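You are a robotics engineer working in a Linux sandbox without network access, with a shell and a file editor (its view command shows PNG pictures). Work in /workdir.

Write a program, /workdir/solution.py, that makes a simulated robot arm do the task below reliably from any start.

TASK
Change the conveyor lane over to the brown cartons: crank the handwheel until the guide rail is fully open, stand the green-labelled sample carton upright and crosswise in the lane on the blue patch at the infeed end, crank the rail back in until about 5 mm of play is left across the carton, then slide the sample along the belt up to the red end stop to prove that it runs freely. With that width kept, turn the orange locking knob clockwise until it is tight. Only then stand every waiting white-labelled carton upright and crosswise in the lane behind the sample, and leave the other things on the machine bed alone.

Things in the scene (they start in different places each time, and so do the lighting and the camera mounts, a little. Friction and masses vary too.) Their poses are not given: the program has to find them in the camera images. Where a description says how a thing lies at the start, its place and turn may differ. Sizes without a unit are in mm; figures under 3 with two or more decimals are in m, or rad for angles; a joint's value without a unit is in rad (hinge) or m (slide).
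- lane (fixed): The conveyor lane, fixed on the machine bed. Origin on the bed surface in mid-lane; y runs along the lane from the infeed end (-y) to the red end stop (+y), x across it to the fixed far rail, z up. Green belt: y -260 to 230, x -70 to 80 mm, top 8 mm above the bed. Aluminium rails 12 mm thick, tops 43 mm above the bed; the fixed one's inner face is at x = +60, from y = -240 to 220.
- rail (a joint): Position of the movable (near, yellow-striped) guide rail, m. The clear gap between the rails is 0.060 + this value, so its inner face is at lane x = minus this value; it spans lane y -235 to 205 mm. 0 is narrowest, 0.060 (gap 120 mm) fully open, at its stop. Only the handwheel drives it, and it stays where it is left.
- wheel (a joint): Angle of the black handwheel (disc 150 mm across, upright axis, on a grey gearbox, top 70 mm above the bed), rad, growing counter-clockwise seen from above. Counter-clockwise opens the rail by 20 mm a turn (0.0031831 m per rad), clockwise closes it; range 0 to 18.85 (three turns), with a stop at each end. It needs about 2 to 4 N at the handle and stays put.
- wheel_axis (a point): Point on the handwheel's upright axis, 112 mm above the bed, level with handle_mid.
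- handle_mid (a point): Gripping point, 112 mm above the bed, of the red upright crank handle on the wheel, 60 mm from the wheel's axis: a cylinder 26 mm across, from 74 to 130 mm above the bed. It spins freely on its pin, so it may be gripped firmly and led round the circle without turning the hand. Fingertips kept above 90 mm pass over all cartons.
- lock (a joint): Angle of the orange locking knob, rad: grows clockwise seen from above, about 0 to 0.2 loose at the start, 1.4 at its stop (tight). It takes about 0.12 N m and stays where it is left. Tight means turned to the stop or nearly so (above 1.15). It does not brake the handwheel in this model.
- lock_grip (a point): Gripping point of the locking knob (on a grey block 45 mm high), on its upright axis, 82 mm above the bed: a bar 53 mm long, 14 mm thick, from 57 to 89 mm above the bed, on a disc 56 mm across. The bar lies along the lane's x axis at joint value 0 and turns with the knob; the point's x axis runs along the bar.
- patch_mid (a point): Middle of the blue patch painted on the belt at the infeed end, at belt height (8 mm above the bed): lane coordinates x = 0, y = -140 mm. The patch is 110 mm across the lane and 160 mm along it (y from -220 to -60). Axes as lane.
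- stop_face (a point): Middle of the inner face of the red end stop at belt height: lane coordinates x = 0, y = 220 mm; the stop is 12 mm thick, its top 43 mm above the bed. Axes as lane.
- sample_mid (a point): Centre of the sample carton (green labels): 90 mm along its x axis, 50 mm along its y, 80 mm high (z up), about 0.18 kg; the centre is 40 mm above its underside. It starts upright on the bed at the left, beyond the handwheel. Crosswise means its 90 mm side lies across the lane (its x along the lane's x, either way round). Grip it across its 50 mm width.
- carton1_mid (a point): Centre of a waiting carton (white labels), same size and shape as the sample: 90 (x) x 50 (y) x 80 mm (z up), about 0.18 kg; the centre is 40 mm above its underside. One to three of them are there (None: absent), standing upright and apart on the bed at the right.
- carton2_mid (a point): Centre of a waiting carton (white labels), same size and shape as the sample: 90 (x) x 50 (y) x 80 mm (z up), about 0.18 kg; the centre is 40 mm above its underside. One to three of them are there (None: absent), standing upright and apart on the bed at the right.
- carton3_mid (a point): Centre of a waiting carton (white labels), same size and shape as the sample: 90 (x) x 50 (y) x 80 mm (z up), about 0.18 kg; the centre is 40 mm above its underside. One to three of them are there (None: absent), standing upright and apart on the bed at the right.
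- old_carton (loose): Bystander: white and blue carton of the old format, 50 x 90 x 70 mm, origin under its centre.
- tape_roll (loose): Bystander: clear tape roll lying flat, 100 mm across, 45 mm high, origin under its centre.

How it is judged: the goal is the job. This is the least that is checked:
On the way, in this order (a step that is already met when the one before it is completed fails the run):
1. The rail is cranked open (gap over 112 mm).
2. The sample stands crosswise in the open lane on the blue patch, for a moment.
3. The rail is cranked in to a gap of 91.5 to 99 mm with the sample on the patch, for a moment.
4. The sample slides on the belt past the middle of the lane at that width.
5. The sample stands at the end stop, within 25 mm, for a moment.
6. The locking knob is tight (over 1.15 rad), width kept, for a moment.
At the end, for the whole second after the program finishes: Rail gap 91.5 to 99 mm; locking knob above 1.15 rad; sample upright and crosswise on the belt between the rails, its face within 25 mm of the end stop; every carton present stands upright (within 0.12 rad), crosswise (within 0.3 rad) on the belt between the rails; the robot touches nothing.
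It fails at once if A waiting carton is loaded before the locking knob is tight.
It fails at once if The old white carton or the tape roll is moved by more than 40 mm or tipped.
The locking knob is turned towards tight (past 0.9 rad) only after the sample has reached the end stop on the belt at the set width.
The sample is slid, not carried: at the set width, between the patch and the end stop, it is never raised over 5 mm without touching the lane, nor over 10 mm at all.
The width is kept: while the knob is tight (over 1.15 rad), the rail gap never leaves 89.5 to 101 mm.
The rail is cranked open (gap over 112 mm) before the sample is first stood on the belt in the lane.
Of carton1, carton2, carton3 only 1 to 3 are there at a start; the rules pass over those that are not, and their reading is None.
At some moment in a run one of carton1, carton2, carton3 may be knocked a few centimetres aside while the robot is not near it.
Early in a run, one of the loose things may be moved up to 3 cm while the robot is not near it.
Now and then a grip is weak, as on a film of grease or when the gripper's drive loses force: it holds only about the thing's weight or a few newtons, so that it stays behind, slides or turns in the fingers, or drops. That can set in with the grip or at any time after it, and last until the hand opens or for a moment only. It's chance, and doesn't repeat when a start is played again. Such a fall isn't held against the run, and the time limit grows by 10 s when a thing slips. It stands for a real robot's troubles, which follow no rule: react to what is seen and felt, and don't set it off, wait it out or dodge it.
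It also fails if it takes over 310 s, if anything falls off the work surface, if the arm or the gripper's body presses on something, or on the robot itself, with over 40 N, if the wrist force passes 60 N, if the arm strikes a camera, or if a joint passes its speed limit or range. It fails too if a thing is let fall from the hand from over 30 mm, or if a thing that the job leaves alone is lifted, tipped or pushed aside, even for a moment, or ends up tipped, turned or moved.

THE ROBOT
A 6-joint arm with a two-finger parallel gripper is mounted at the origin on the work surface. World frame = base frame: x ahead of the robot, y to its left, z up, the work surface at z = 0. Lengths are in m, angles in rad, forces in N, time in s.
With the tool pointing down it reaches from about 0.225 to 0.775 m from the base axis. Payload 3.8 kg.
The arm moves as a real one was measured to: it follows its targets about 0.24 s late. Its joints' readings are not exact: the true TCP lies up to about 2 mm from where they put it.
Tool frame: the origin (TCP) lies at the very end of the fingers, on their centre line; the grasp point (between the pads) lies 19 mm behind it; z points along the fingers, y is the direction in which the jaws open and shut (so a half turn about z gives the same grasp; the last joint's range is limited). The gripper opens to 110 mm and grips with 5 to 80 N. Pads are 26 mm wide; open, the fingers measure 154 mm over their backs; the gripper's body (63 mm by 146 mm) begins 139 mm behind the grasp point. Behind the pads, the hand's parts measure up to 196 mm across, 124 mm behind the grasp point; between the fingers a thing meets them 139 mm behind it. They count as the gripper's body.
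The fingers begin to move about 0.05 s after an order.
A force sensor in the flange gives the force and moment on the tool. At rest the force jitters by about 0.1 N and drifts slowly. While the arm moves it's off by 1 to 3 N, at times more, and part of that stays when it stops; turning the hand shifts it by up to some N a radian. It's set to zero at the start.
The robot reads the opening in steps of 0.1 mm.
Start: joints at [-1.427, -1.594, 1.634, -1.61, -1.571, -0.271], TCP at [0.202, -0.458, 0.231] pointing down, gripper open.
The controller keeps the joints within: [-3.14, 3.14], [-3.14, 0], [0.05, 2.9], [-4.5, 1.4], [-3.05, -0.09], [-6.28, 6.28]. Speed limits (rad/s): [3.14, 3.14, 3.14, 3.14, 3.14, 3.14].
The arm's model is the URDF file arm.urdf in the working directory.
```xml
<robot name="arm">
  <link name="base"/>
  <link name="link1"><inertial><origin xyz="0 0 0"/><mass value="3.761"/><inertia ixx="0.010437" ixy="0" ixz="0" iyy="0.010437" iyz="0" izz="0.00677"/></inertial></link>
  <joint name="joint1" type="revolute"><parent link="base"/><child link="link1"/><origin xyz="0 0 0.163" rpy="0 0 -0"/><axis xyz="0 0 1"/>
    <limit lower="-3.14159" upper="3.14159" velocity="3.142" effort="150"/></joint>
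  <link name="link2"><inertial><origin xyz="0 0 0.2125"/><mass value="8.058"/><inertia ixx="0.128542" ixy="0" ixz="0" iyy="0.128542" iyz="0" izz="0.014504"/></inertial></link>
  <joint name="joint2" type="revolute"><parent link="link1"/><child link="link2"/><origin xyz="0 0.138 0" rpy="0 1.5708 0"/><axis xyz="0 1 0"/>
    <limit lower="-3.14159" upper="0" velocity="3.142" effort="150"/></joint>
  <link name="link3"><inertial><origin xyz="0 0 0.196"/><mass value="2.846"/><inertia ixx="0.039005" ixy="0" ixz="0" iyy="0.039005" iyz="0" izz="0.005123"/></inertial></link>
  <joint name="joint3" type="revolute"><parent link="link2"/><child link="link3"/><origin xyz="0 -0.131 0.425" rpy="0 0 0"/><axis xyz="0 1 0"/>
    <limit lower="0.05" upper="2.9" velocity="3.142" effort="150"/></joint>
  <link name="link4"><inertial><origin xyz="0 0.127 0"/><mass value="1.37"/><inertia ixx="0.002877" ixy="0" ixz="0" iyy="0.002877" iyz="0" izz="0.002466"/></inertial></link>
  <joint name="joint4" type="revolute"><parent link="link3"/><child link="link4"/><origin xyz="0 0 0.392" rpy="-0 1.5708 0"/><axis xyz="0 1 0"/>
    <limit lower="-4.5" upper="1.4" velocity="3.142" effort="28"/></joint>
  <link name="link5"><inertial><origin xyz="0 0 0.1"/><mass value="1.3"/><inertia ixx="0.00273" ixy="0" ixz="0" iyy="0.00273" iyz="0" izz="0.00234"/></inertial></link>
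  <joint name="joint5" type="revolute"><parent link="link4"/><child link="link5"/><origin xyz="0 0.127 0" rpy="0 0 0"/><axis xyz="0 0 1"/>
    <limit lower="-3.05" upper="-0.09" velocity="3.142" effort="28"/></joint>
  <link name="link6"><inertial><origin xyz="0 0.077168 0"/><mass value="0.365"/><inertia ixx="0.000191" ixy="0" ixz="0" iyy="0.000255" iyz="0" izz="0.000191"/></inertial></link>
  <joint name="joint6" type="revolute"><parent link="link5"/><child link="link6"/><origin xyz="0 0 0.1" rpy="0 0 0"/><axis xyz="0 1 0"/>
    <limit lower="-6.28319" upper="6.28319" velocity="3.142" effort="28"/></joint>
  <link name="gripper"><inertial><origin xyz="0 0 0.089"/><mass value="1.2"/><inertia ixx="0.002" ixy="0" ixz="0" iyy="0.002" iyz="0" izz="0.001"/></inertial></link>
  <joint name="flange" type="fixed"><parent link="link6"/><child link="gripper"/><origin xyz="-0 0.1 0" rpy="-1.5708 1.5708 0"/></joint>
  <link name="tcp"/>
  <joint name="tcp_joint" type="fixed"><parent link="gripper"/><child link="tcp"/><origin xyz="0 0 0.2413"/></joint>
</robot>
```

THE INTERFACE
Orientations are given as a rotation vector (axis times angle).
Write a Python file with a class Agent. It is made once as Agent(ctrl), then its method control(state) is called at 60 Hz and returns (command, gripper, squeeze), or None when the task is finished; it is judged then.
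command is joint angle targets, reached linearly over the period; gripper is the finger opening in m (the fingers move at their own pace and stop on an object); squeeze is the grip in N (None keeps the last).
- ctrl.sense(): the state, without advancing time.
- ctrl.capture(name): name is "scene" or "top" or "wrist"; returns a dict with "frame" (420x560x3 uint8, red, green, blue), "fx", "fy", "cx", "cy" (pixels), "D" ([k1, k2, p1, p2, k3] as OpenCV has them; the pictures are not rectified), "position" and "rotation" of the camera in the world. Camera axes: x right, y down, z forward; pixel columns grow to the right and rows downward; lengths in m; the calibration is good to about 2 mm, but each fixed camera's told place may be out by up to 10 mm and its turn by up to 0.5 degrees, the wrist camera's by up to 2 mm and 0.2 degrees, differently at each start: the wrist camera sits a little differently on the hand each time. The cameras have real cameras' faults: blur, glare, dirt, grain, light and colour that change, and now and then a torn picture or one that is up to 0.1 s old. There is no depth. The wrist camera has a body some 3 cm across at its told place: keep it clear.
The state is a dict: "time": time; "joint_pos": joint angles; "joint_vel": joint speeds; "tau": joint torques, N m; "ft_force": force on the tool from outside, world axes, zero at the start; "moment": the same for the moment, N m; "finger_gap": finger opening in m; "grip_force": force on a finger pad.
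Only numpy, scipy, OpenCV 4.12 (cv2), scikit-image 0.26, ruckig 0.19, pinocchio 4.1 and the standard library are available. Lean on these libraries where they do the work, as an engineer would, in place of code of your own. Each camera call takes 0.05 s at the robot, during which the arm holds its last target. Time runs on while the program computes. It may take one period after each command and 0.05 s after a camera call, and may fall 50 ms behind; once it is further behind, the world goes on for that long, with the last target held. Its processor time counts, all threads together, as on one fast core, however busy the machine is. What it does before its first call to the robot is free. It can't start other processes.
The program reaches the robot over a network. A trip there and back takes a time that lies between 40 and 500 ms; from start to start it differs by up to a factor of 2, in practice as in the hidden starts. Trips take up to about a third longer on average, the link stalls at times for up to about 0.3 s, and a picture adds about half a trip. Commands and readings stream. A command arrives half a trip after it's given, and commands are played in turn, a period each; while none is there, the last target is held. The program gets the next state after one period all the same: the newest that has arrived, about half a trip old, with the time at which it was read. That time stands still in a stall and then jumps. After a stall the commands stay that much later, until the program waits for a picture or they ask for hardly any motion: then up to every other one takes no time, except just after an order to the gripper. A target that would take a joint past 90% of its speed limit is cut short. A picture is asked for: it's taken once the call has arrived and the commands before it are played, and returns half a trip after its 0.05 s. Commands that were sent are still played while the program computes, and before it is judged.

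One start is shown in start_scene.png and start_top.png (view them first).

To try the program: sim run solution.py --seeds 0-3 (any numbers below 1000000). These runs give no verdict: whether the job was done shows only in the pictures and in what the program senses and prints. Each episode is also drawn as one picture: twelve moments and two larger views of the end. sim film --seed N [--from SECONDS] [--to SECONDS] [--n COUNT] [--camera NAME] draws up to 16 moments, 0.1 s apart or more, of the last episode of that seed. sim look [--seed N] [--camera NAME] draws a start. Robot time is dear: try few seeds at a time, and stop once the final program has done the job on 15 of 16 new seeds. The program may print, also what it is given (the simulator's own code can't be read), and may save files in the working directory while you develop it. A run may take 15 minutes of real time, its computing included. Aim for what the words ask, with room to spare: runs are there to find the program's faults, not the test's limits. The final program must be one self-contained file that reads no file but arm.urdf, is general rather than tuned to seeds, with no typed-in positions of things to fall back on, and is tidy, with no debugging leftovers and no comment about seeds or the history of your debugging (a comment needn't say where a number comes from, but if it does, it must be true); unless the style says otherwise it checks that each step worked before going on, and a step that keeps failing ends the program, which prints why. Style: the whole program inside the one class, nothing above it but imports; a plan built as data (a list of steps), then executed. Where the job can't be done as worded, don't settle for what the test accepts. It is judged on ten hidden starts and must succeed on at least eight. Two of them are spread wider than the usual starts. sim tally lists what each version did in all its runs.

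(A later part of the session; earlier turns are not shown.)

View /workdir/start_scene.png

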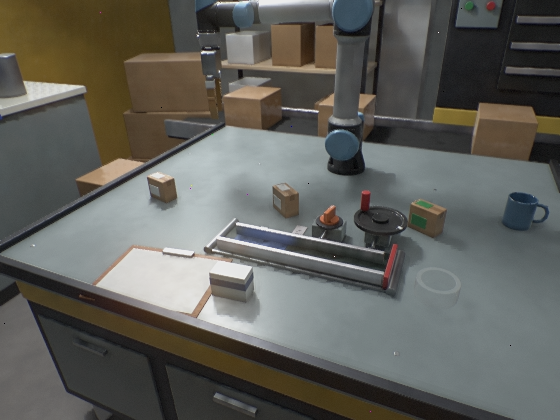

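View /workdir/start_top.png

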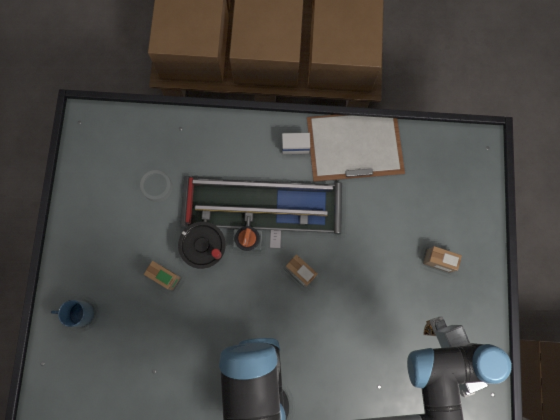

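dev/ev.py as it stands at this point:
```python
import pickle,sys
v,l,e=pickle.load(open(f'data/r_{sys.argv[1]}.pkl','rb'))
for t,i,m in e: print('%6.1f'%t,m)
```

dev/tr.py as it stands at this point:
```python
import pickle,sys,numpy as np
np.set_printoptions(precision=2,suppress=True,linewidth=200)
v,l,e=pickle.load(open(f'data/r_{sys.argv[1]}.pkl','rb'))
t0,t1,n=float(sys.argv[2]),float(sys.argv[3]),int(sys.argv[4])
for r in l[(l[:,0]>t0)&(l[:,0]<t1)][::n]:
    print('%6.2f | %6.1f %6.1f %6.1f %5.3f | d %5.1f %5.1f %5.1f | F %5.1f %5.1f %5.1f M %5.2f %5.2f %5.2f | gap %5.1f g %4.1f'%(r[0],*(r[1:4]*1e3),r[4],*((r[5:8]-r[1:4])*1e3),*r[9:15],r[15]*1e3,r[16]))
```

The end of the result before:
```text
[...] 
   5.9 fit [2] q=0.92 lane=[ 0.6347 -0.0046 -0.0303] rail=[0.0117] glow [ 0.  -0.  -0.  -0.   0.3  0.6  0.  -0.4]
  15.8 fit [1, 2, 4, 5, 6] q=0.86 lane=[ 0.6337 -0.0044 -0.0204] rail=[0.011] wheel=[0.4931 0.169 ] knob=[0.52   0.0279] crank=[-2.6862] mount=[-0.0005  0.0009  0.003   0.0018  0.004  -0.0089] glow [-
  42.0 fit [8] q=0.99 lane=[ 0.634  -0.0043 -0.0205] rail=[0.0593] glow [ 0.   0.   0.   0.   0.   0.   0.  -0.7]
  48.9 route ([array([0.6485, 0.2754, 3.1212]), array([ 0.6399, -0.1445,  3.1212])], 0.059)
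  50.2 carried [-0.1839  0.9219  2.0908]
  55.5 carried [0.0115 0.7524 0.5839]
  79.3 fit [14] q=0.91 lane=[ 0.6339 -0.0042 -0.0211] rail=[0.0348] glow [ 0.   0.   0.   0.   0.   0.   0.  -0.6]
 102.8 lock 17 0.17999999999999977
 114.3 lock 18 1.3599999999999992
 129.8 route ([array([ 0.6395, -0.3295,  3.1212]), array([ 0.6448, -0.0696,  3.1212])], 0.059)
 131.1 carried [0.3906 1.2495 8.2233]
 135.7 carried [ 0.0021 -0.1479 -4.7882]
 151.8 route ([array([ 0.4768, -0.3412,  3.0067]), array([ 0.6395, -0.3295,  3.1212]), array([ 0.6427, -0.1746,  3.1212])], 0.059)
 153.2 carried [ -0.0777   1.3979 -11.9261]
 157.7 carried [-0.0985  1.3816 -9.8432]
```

```bash
cd /workdir && cat > dev/inj.txt <<'E'

_L = Agent
class Agent(_L):
    """Fault injection for development: opens the fingers for a moment."""
    def __init__(s,ctrl):
        s._n=0; s._at=None; s._todo=dict(PLAN); s._c=0; s._w=0
        super().__init__(ctrl)
    def arm(s,key,gap):
        if key in s._todo: s._at=(s._n+int(60*s._todo.pop(key)),gap,key)
    def turn_wheel(s,*a,**k):
        s._w+=1; s.arm('wheel%d'%s._w,0.05); return (yield from super().turn_wheel(*a,**k))
    def carry(s,way,h):
        if np.linalg.norm(way[-1][:2]-s.pose[:2])>0.05:
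            s._c+=1; s.arm('carry%d'%s._c,0.06)
        return (yield from super().carry(way,h))
    def control(s,st):
        r=super().control(st); s._n+=1
        if r and s._at and s._at[0]<=s._n<s._at[0]+25:
            if s._n==s._at[0]: print('inject',s._at[2],'%.1f'%st['time'],s.in_lane(s.pose).round(3))
            r=(r[0],s._at[1],r[2])
        return r
E
mk(){ (cat solution.py dev/wrap.txt; echo "PLAN=$2"; cat dev/inj.txt) > dev/$1.py; }
mk injA "{'wheel1':4.0,'carry1':1.0,'carry3':2.9}"
mk injB "{'carry1':3.2,'carry2':0.9,'carry4':1.2}"
(sim run dev/injA.py --seeds 30,32 > a.txt 2>&1 &  sim run dev/injB.py --seeds 31,5 > b.txt 2>&1; wait); cat a.txt b.txt
```

```text
seed 30: ran (96.1 s, 4.04 s of it while the program computed)
  peaks (forces smoothed over 0.04 s; joint_speed as a share of its limit): {'wrist_N': 15.42, 'joint_speed': 0.53}
  printed:
    id d75b12
    inject wheel1 26.9 [-0.205  0.175]
    28 s: crank the rail fully open, try 1: the handle resists
    inject carry1 61.3 [-0.054  0.334]
    62 s: stand the sample on the blue patch, try 1: the carton slipped out of the fingers
    74 s: stand the sample on the blue patch, try 2: the carton is not between the fingers
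    83 s: stand the sample on the blue patch, try 3: the carton is not between the fingers
    93 s: stand the sample on the blue patch, try 4: the carton is not between the fingers
    Stopped: could not stand the sample on the blue patch in 4 tries.
seed 32: ran (193.59 s, 5.54 s of it while the program computed)
  peaks (forces smoothed over 0.04 s; joint_speed as a share of its limit): {'wrist_N': 15.61, 'joint_speed': 0.71}
  printed:
    id adef49
    inject wheel1 26.8 [-0.198  0.2  ]
    28 s: crank the rail fully open, try 1: the handle resists
    inject carry1 61.7 [-0.021  0.297]
    63 s: stand the sample on the blue patch, try 1: the carton slipped out of the fingers
    inject carry3 156.7 [ 0.012 -0.171]
    158 s: load the waiting cartons, try 1: the carton slipped out of the fingers
    Changeover done, 2 carton(s) loaded behind the sample.
seed 30 drawn, picture: /workdir/pics/film_28_30.png
seed 32 drawn, picture: /workdir/pics/film_28_32.png
2 run
seed 31: ran (94.87 s, 9.11 s of it while the program computed)
  peaks (forces smoothed over 0.04 s; joint_speed as a share of its limit): {'wrist_N': 15.02, 'joint_speed': 0.54}
  printed:
    id 4e4c85
    inject carry1 54.9 [0.009 0.041]
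    56 s: stand the sample on the blue patch, try 1: the carton slipped out of the fingers
    69 s: stand the sample on the blue patch, try 2: no upright carton is seen where it should be
    81 s: stand the sample on the blue patch, try 3: no upright carton is seen where it should be
    93 s: stand the sample on the blue patch, try 4: no upright carton is seen where it should be
    Stopped: could not stand the sample on the blue patch in 4 tries.
seed 5: ran (90.6 s, 4.85 s of it while the program computed)
  peaks (forces smoothed over 0.04 s; joint_speed as a share of its limit): {'wrist_N': 14.97, 'joint_speed': 0.53}
  printed:
    id fdd389
    inject carry1 55.1 [0.009 0.111]
    56 s: stand the sample on the blue patch, try 1: the carton slipped out of the fingers
    67 s: stand the sample on the blue patch, try 2: the carton slipped out of the fingers
    inject carry2 76.3 [-0.    -0.015]
    77 s: stand the sample on the blue patch, try 3: the carton slipped out of the fingers
    88 s: stand the sample on the blue patch, try 4: no upright carton is seen where it should be
    Stopped: could not stand the sample on the blue patch in 4 tries.
seed 5 drawn, picture: /workdir/pics/film_27_5.png
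seed 31 drawn, picture: /workdir/pics/film_27_31.png
2 run
```

```bash
cd /workdir && for i in d75b12 4e4c85 fdd389; do python dev/ev.py $i | awk '$1>54' | cut -c1-170; echo; done; cat dev/v.py; python - <<'E'
import pickle,cv2,numpy as np
ims=[]
for r,t in (('d75b12',62.5),('4e4c85',56.5),('fdd389',56.5),('fdd389',77.5)):
    v=pickle.load(open(f'data/r_{r}.pkl','rb'))[0]
    x=[x for x in v if x['t']>t][:2]
    ims.append(np.vstack([y['shot']['frame'][...,::-1] for y in x]))
cv2.imwrite('m.png',cv2.resize(np.hstack(ims),None,fx=.85,fy=.85))
E
```

View /workdir/m.png

```text
  54.1 fit [11] q=0.99 carton=[0.3952 0.3871 5.7158] base=[0.] glow [ 0.   0.  -0.2  0.2  0.   0.   0.   0. ]
  54.1 grip ((0.05, 0, 0.068), 0.004)
  58.5 route ([array([0.6181, 0.3591, 3.1533]), array([ 0.6235, -0.1059,  3.1533])], 0.059)
  59.8 fit [12] q=0.91 carton=[0.395  0.3867 5.7169] base=[0.0574] pitch=[-0.0217] glow [ 0.   0.  -0.3 -0.   0.   0.   0.   0. ]
  59.8 carried [  0.6199   1.5812 -21.7366]
  62.2 FAIL the carton slipped out of the fingers
  63.6 STEP stand the sample on the blue patch
  65.1 fit [13] q=0.55 carton=[0.5476 0.4305 6.0983] base=[0.0006] glow [ 0.  -0.   1.3  0.1  0.   0.   0.   0. ]
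  67.0 fit [14] q=0.37 carton=[0.5502 0.4373 6.0942] base=[0.0004] glow [ 0.  -0.   0.7 -0.6  0.   0.   0.   0. ]
  67.0 fit [14] q=0.38 carton=[0.5736 0.4459 4.5237] base=[-0.0001] glow [ 0.  -0.  -0.4 -0.4  0.   0.   0.   0. ]
  69.2 fit [15] q=0.58 carton=[0.5488 0.4289 6.0927] base=[0.0004] glow [-0.  -0.   0.7 -0.6  0.   0.   0.   0. ]
  69.2 grip ((0.05, 0, 0.068), 0.004)
  73.6 FAIL the carton is not between the fingers
  75.2 STEP stand the sample on the blue patch
  76.6 fit [16] q=0.37 carton=[0.5499 0.4332 6.1021] base=[0.0003] glow [ 0.   0.   0.6 -0.6  0.   0.   0.   0. ]
  76.6 fit [16] q=0.39 carton=[0.5731 0.4419 4.5345] base=[-0.0001] glow [-0.  -0.  -0.4 -0.4  0.   0.   0.   0. ]
  78.8 fit [17] q=0.59 carton=[0.5483 0.4248 6.1022] base=[0.0005] glow [ 0.   0.   0.8 -0.6  0.   0.   0.   0. ]
  78.8 grip ((0.05, 0, 0.068), 0.004)
  83.3 FAIL the carton is not between the fingers
  84.9 STEP stand the sample on the blue patch
  86.2 fit [18] q=0.37 carton=[0.5495 0.429  6.1107] base=[0.0003] glow [ 0.  -0.   0.6 -0.5  0.   0.   0.   0. ]
  86.2 fit [18] q=0.39 carton=[0.5728 0.438  4.5405] base=[-0.0001] glow [ 0.   0.  -0.5 -0.5  0.   0.   0.   0. ]
  88.6 fit [19] q=0.58 carton=[0.548  0.4205 6.1129] base=[0.0004] glow [-0.  -0.   0.8 -0.5  0.   0.   0.   0. ]
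  88.6 grip ((0.05, 0, 0.068), 0.004)
  93.1 FAIL the carton is not between the fingers

  56.1 FAIL the carton slipped out of the fingers
  57.7 STEP stand the sample on the blue patch
  59.1 fit [11] q=0.37 carton=[0.626  0.1018 0.0268] base=[0.0084] glow [-0.   0.   0.7 -0.5  0.   0.   0.   0. ]
  59.1 fit [11] q=0.38 carton=[0.6468 0.1162 4.7367] base=[0.008] glow [-0.  -0.  -0.3 -0.3  0.   0.   0.   0. ]
  61.4 fit [12] q=0.40 carton=[0.6267 0.0941 0.0024] base=[0.0077] glow [ 0.   0.  -0.6 -0.5  0.   0.   0.   0. ]
  61.4 fit [12] q=0.41 carton=[0.6468 0.0893 1.5965] base=[0.008] glow [ 0.  -0.  -0.3 -0.4  0.   0.   0.   0. ]
  61.4 fit [12] q=0.33 carton=[0.5819 0.1085 3.1632] base=[0.0075] glow [ 0.  -0.  -0.9  0.1  0.   0.   0.   0. ]
  64.0 fit [13] q=0.37 carton=[0.6262 0.1109 0.0159] base=[0.0085] glow [-0.  -0.   0.7 -0.6  0.   0.   0.   0. ]
  64.0 fit [13] q=0.41 carton=[0.6473 0.1243 4.7229] base=[0.008] glow [ 0.   0.  -0.1 -0.1  0.   0.   0.   0. ]
  64.0 fit [13] q=0.40 carton=[0.6279 0.1265 6.3175] base=[0.0076] glow [ 0.   0.  -0.7  0.   0.   0.   0.   0. ]
  68.9 fit [15] q=0.37 carton=[0.6218 0.1018 0.0283] base=[0.0082] glow [-0.  -0.   0.4 -0.4  0.   0.   0.   0. ]
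  68.9 fit [15] q=0.42 carton=[0.6427 0.1154 4.7332] base=[0.0079] glow [ 0.  -0.  -0.5 -0.5  0.   0.   0.   0. ]
  68.9 FAIL no upright carton is seen where it should be
  68.9 STEP stand the sample on the blue patch
  71.0 fit [16] q=0.37 carton=[0.626  0.1019 0.0268] base=[0.0084] glow [ 0.   0.   0.7 -0.5  0.   0.   0.   0. ]
  71.0 fit [16] q=0.38 carton=[0.6468 0.1163 4.7382] base=[0.008] glow [-0.  -0.  -0.3 -0.3  0.   0.   0.   0. ]
  73.3 fit [17] q=0.40 carton=[ 0.6262  0.0941 -0.003 ] base=[0.0078] glow [ 0.   0.  -0.4 -0.6  0.   0.   0.   0. ]
  73.3 fit [17] q=0.41 carton=[0.6468 0.0893 1.5965] base=[0.008] glow [ 0.   0.  -0.4 -0.4  0.   0.   0.   0. ]
  75.9 fit [18] q=0.36 carton=[0.6262 0.1108 0.0181] base=[0.0085] glow [-0.   0.   0.7 -0.6  0.   0.   0.   0. ]
  75.9 fit [18] q=0.39 carton=[0.6473 0.1243 4.7203] base=[0.008] glow [-0.   0.  -0.1 -0.1  0.   0.   0.   0. ]
  75.9 fit [18] q=0.40 carton=[0.6278 0.1265 6.3188] base=[0.0076] glow [ 0.   0.  -0.7  0.   0.   0.   0.   0. ]
  80.9 fit [20] q=0.37 carton=[0.6219 0.1017 0.0296] base=[0.0082] glow [ 0.   0.   0.4 -0.4  0.   0.   0.   0. ]
  80.9 fit [20] q=0.42 carton=[0.6428 0.1154 4.7324] base=[0.0079] glow [-0.  -0.  -0.5 -0.5  0.   0.   0.   0. ]
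  80.9 FAIL no upright carton is seen where it should be
  80.9 STEP stand the sample on the blue patch
  82.9 fit [21] q=0.37 carton=[0.6259 0.1019 0.0276] base=[0.0084] glow [-0.  -0.   0.7 -0.5  0.   0.   0.   0. ]
  82.9 fit [21] q=0.38 carton=[0.6467 0.1163 4.7382] base=[0.008] glow [ 0.   0.  -0.2 -0.2  0.   0.   0.   0. ]
  85.2 fit [22] q=0.41 carton=[0.6266 0.0941 0.0011] base=[0.0077] glow [ 0.   0.  -0.6 -0.5  0.   0.   0.   0. ]
  85.2 fit [22] q=0.40 carton=[0.6468 0.0893 1.5968] base=[0.008] glow [ 0.   0.  -0.3 -0.4  0.   0.   0.   0. ]
  85.2 fit [22] q=0.33 carton=[0.5818 0.1084 3.1711] base=[0.0075] glow [-0.   0.  -0.9  0.1  0.   0.   0.   0. ]
  87.8 fit [23] q=0.37 carton=[0.6263 0.1108 0.0165] base=[0.0085] glow [ 0.   0.   0.7 -0.5  0.   0.   0.   0. ]
  87.8 fit [23] q=0.41 carton=[0.6473 0.1243 4.7215] base=[0.008] glow [-0.   0.  -0.1 -0.1  0.   0.   0.   0. ]
  87.8 fit [23] q=0.40 carton=[0.6278 0.1264 6.3179] base=[0.0076] glow [ 0.   0.  -0.6  0.   0.   0.   0.   0. ]
  92.6 fit [25] q=0.37 carton=[0.6218 0.1018 0.0279] base=[0.0082] glow [-0.   0.   0.4 -0.4  0.   0.   0.   0. ]
  92.6 fit [25] q=0.42 carton=[0.6428 0.1154 4.7321] base=[0.0079] glow [-0.  -0.  -0.5 -0.5  0.   0.   0.   0. ]
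  92.6 FAIL no upright carton is seen where it should be

  56.3 FAIL the carton slipped out of the fingers
  57.8 STEP stand the sample on the blue patch
  59.2 fit [11] q=0.99 carton=[0.6074 0.1964 6.1044] base=[0.0079] glow [-0.   0.   0.1  0.   0.   0.   0.   0. ]
  60.9 fit [12] q=0.98 carton=[0.6075 0.1963 6.1083] base=[0.0081] glow [-0.   0.   0.1 -0.   0.   0.   0.   0. ]
  60.9 grip ((0.057999999999999996, 0, 0.068), 0.004)
  65.2 route ([array([ 0.6208, -0.0705,  3.1167])], 0.14600000000000002)
  66.6 FAIL the carton slipped out of the fingers
  67.7 STEP stand the sample on the blue patch
  69.0 fit [13] q=0.97 carton=[0.6073 0.1961 6.1131] base=[0.008] glow [ 0.  -0.   0.1  0.   0.   0.   0.   0. ]
  69.0 grip ((0.057999999999999996, 0, 0.068), 0.004)
  73.3 route ([array([ 0.6208, -0.0705,  3.1167])], 0.14600000000000002)
  75.0 fit [14] q=0.80 carton=[0.6072 0.1961 6.1142] base=[0.1453] pitch=[-0.0086] glow [ 0.  -0.  -0.3 -0.   0.   0.   0.   0. ]
  75.0 carried [ 0.4999  0.6634 -8.6298]
  77.2 FAIL the carton slipped out of the fingers
  77.5 STEP stand the sample on the blue patch
  79.0 fit [15] q=0.47 carton=[ 0.6195  0.1277 -0.0299] base=[0.0086] glow [0.  0.  1.4 0.3 0.  0.  0.  0. ]
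  79.0 fit [15] q=0.36 carton=[0.6418 0.137  4.6723] base=[0.008] glow [ 0.   0.  -0.2 -0.2  0.   0.   0.   0. ]
  79.0 fit [15] q=0.33 carton=[ 0.6209  0.1445 -0.027 ] base=[0.0082] glow [0.  0.  0.6 0.  0.  0.  0.  0. ]
  81.2 fit [16] q=0.37 carton=[ 0.6195  0.1209 -0.0322] base=[0.0085] glow [ 0.   0.   0.7 -0.6  0.   0.   0.   0. ]
  81.2 fit [16] q=0.36 carton=[0.641  0.1285 4.6742] base=[0.008] glow [ 0.   0.  -0.2 -0.2  0.   0.   0.   0. ]
  83.7 fit [17] q=0.37 carton=[ 0.6211  0.1382 -0.0303] base=[0.0085] glow [ 0.   0.   0.8 -0.6  0.   0.   0.   0. ]
  83.7 fit [17] q=0.39 carton=[0.6427 0.1505 4.6835] base=[0.008] glow [-0.  -0.  -0.2 -0.2  0.   0.   0.   0. ]
  86.1 fit [18] q=0.53 carton=[ 0.6277  0.1281 -0.0329] base=[0.0081] glow [ 0.  -0.   0.3  0.2  0.   0.   0.   0. ]
  88.4 fit [19] q=0.40 carton=[0.6381 0.1444 4.6881] base=[0.0079] glow [-0.  -0.  -0.4 -0.4  0.   0.   0.   0. ]
  88.4 FAIL no upright carton is seen where it should be

from off import *
v,l,e=pickle.load(open(f'data/r_{sys.argv[1]}.pkl','rb'))
ims=[]
for i in sys.argv[2:]:
    im=np.ascontiguousarray(v[int(i)]['shot']['frame'][...,::-1]); cv2.putText(im,i,(5,20),0,.7,(0,255,255),2); ims.append(im)
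cv2.imwrite('m.png',grid(ims,3))
```

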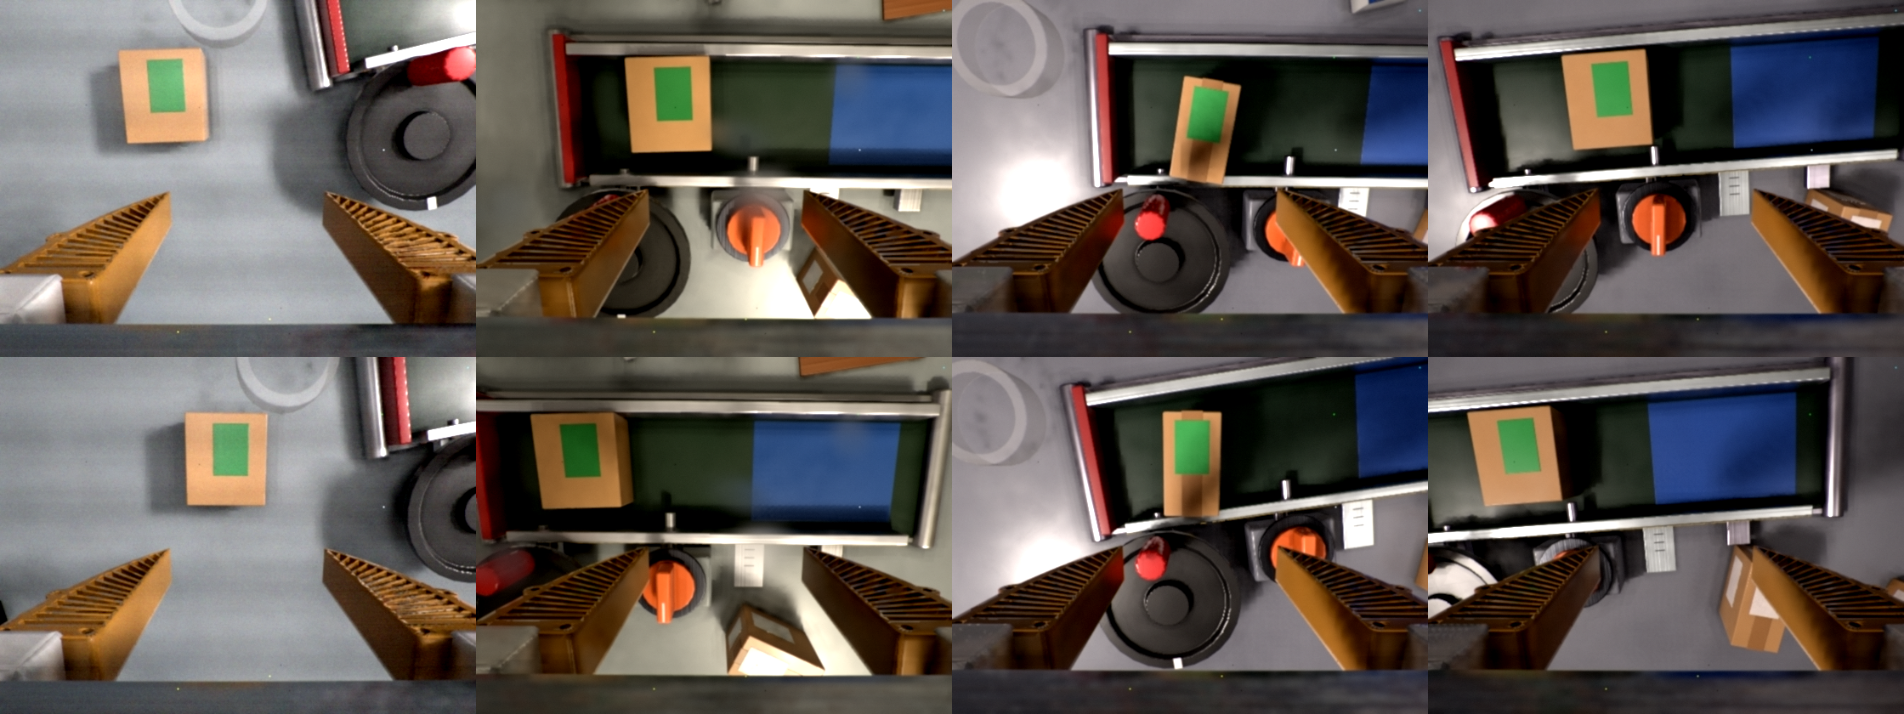

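```bash
cd /workdir && sim film --seed 31 --from 54.9 --to 56.1 --n 12 --camera wrist; python dev/tr.py 4e4c85 54.9 56.0 3
```

```text
picture: /workdir/pics/part_1_31.png
 54.91 |  628.1  137.7  108.9 3.138 | d  -0.8 -92.6   0.1 | F  -5.2  -0.2  -3.0 M -0.01  0.03 -0.02 | gap  49.2 g 15.0
 54.96 |  628.1  127.7  108.9 3.138 | d  -0.8 -92.6   0.1 | F  -5.0   0.3  -1.7 M  0.00  0.04 -0.01 | gap  49.2 g 15.0
 55.01 |  628.0  117.7  108.9 3.138 | d  -0.8 -92.6   0.1 | F  -4.7  -1.3  -1.3 M  0.00  0.02 -0.00 | gap  49.2 g 15.0
 55.06 |  628.0  107.7  108.9 3.138 | d  -0.8 -92.7   0.1 | F  -6.2  -0.6  -0.0 M -0.01  0.04  0.00 | gap  49.2 g 15.0
 55.11 |  628.0   97.7  108.9 3.138 | d  -0.8 -92.7   0.1 | F  -2.9  -0.2  -0.6 M -0.00  0.03 -0.00 | gap  49.2 g 15.0
 55.16 |  627.9   87.8  108.9 3.138 | d  -0.8 -92.7   0.1 | F  -4.2  -1.0  -1.5 M -0.01  0.04 -0.01 | gap  49.2 g 15.0
 55.21 |  627.9   77.8  108.9 3.138 | d  -0.8 -92.7   0.1 | F  -5.9  -0.9  -1.7 M  0.01  0.02 -0.00 | gap  49.2 g 15.0
 55.26 |  627.9   67.8  108.9 3.138 | d  -0.8 -92.7   0.1 | F  -6.5   1.5   1.4 M  0.00  0.04 -0.01 | gap  55.3 g  0.0
 55.31 |  628.0   57.8  109.0 3.138 | d  -0.9 -82.7  -0.0 | F  -5.0   0.2   0.4 M  0.01  0.03 -0.01 | gap  58.4 g  0.0
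 55.36 |  627.9   47.8  109.0 3.138 | d  -0.9 -72.7  -0.0 | F  -3.6   0.4   1.5 M -0.00  0.04 -0.02 | gap  59.4 g  0.0
 55.41 |  627.9   37.8  109.0 3.138 | d  -0.8 -62.7  -0.0 | F  -3.4  -0.2   0.3 M -0.01  0.01 -0.02 | gap  59.8 g  0.0
 55.46 |  627.8   27.8  109.0 3.138 | d  -0.8 -52.7  -0.0 | F  -3.4   0.5  -0.8 M -0.01  0.03 -0.01 | gap  60.0 g  0.0
 55.51 |  627.8   17.8  109.0 3.138 | d  -0.8 -42.7  -0.0 | F  -3.3  -0.2  -0.4 M  0.00  0.04 -0.00 | gap  60.0 g  0.0
 55.56 |  627.8    7.9  109.0 3.138 | d  -0.7 -32.8  -0.0 | F  -4.1  -0.7   0.2 M -0.17  0.04 -0.01 | gap  60.0 g  0.0
 55.61 |  627.7   -1.2  109.0 3.138 | d  -0.6 -23.8   0.0 | F  -4.1  -0.7   0.9 M -0.23  0.02 -0.02 | gap  60.0 g  0.0
 55.66 |  627.6   -8.3  109.0 3.138 | d  -0.5 -16.6   0.0 | F  -3.9   0.2   0.3 M -0.21  0.04 -0.01 | gap  55.2 g  0.0
 55.71 |  627.5  -13.5  109.0 3.138 | d  -0.4 -11.4   0.0 | F  -3.5  -0.8  -0.5 M -0.16  0.05 -0.00 | gap  40.1 g  0.0
 55.76 |  627.3  -17.2  109.0 3.138 | d  -0.3  -7.7   0.0 | F  -3.9  -0.8  -0.3 M -0.11  0.03 -0.01 | gap  21.1 g  0.0
 55.81 |  627.3  -19.7  109.0 3.138 | d  -0.2  -5.2   0.0 | F  -4.0  -0.3  -0.6 M -0.06  0.04 -0.01 | gap   7.4 g  0.0
 55.86 |  627.2  -21.4  109.0 3.138 | d  -0.1  -3.5   0.0 | F  -3.8   0.2   0.4 M -0.05  0.05 -0.01 | gap   2.6 g  0.0
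 55.91 |  627.1  -22.6  109.0 3.138 | d  -0.1  -2.3   0.0 | F  -3.9   0.2  -0.2 M -0.04  0.04  0.01 | gap   0.9 g  0.0
 55.96 |  627.1  -23.4  109.0 3.138 | d  -0.1  -1.5   0.0 | F  -4.0   0.3  -0.1 M -0.02  0.03 -0.01 | gap   0.4 g  0.0
```

View /workdir/pics/part_1_31.png

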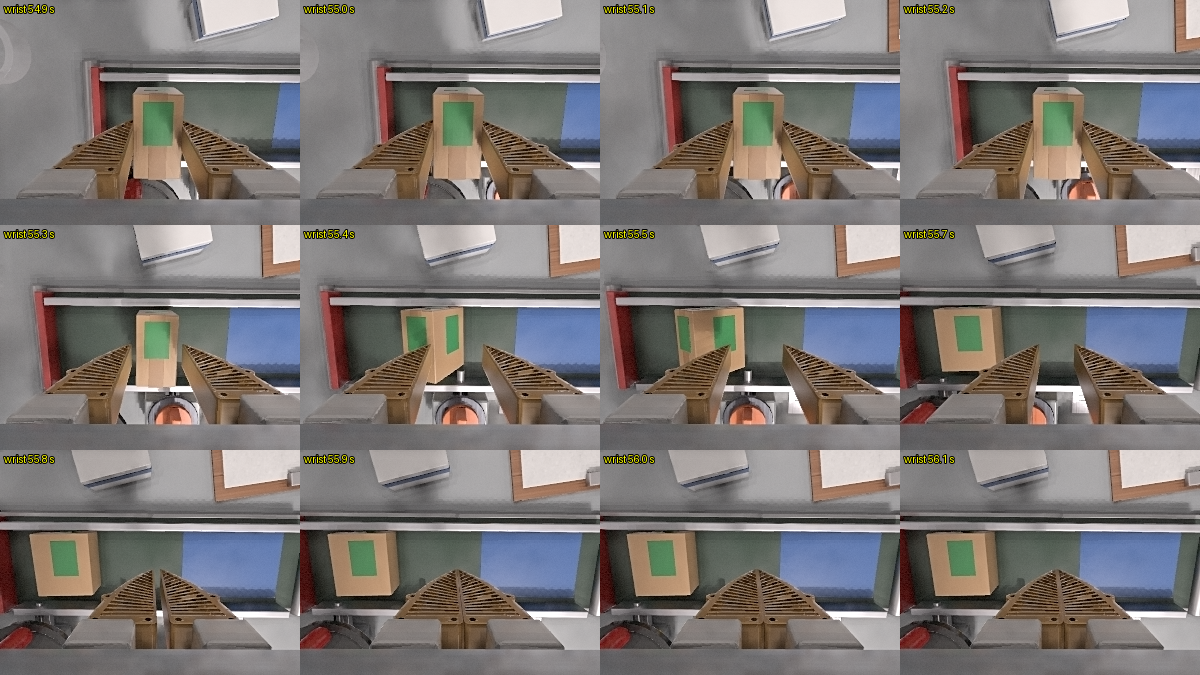

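```bash
cd /workdir && sim --help 2>&1 | head -30; sim run --help 2>&1 | head -20; awk 'length>100{print FILENAME":"FNR": "length}' solution.py; python - <<'E'
import re,ast
s=open('solution.py').read()
t=ast.parse(s); c=t.body[-1]
names=[n.name for n in c.body if isinstance(n,ast.FunctionDef)]
for n in c.body:
    if isinstance(n,ast.Assign):
        for x in ast.walk(n):
            if isinstance(x,ast.Name) and isinstance(x.ctx,ast.Store): names.append(x.id)
print([n for n in names if not re.search(r'self\.'+n+r'\b',s)])
print(sorted(set(re.findall(r'self\.(\w+)',s))-set(names)))
E
grep -n "0\.0093\|HANDLE_Z\|WHEEL_Z" solution.py | head
```

```text
usage: sim [-h] {run,look,film,tally} ...

positional arguments:
  {run,look,film,tally}

options:
  -h, --help            show this help message and exit
usage: sim run [-h] [--seeds SEEDS] [--film] program

positional arguments:
  program

options:
  -h, --help     show this help message and exit
  --seeds SEEDS
  --film
solution.py:37: 101
solution.py:128: 102
solution.py:194: 102
solution.py:223: 103
solution.py:279: 104
solution.py:285: 101
solution.py:308: 101
solution.py:353: 105
solution.py:357: 104
solution.py:408: 103
solution.py:455: 101
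solution.py:507: 103
solution.py:512: 103
solution.py:565: 103
solution.py:567: 105
solution.py:589: 104
solution.py:594: 102
solution.py:875: 102
solution.py:991: 103
solution.py:1000: 103
solution.py:1100: 103
['__init__', 'control']
['StepFailed', 'camera_offset', 'carried', 'carton_outline', 'count', 'ctrl', 'data', 'grip', 'joints', 'known', 'label_outline', 'loaded', 'model', 'opening', 'pose', 'sample', 'script', 'squeeze', 'start', 'state', 'tcp', 'waiting']
24:    BELT_Z, RAIL_Z, WHEEL_Z, HANDLE_Z, KNOB_Z = 0.008, 0.043, 0.070, 0.130, 0.089
38:    CIRCLE_SHRINK = 0.0093  # share by which the arm's lag shrinks a circle, per (rad/s)^2
445:                post(known["wheel"], self.WHEEL_RADIUS, self.WHEEL_Z),
446:                post(self.handle_position(known), self.HANDLE_RADIUS + 0.012, self.HANDLE_Z),
941:        grid, pixels, seen = self.rectify(view, self.WHEEL_Z, centre, int(half / step) + rim, step)
957:            view, self.HANDLE_Z, wheel, 0.07, 0.001, 0.022, layers,
1061:                               0.06, self.WHEEL_Z, eye)
1066:                               0.074, self.HANDLE_Z, eye)
```

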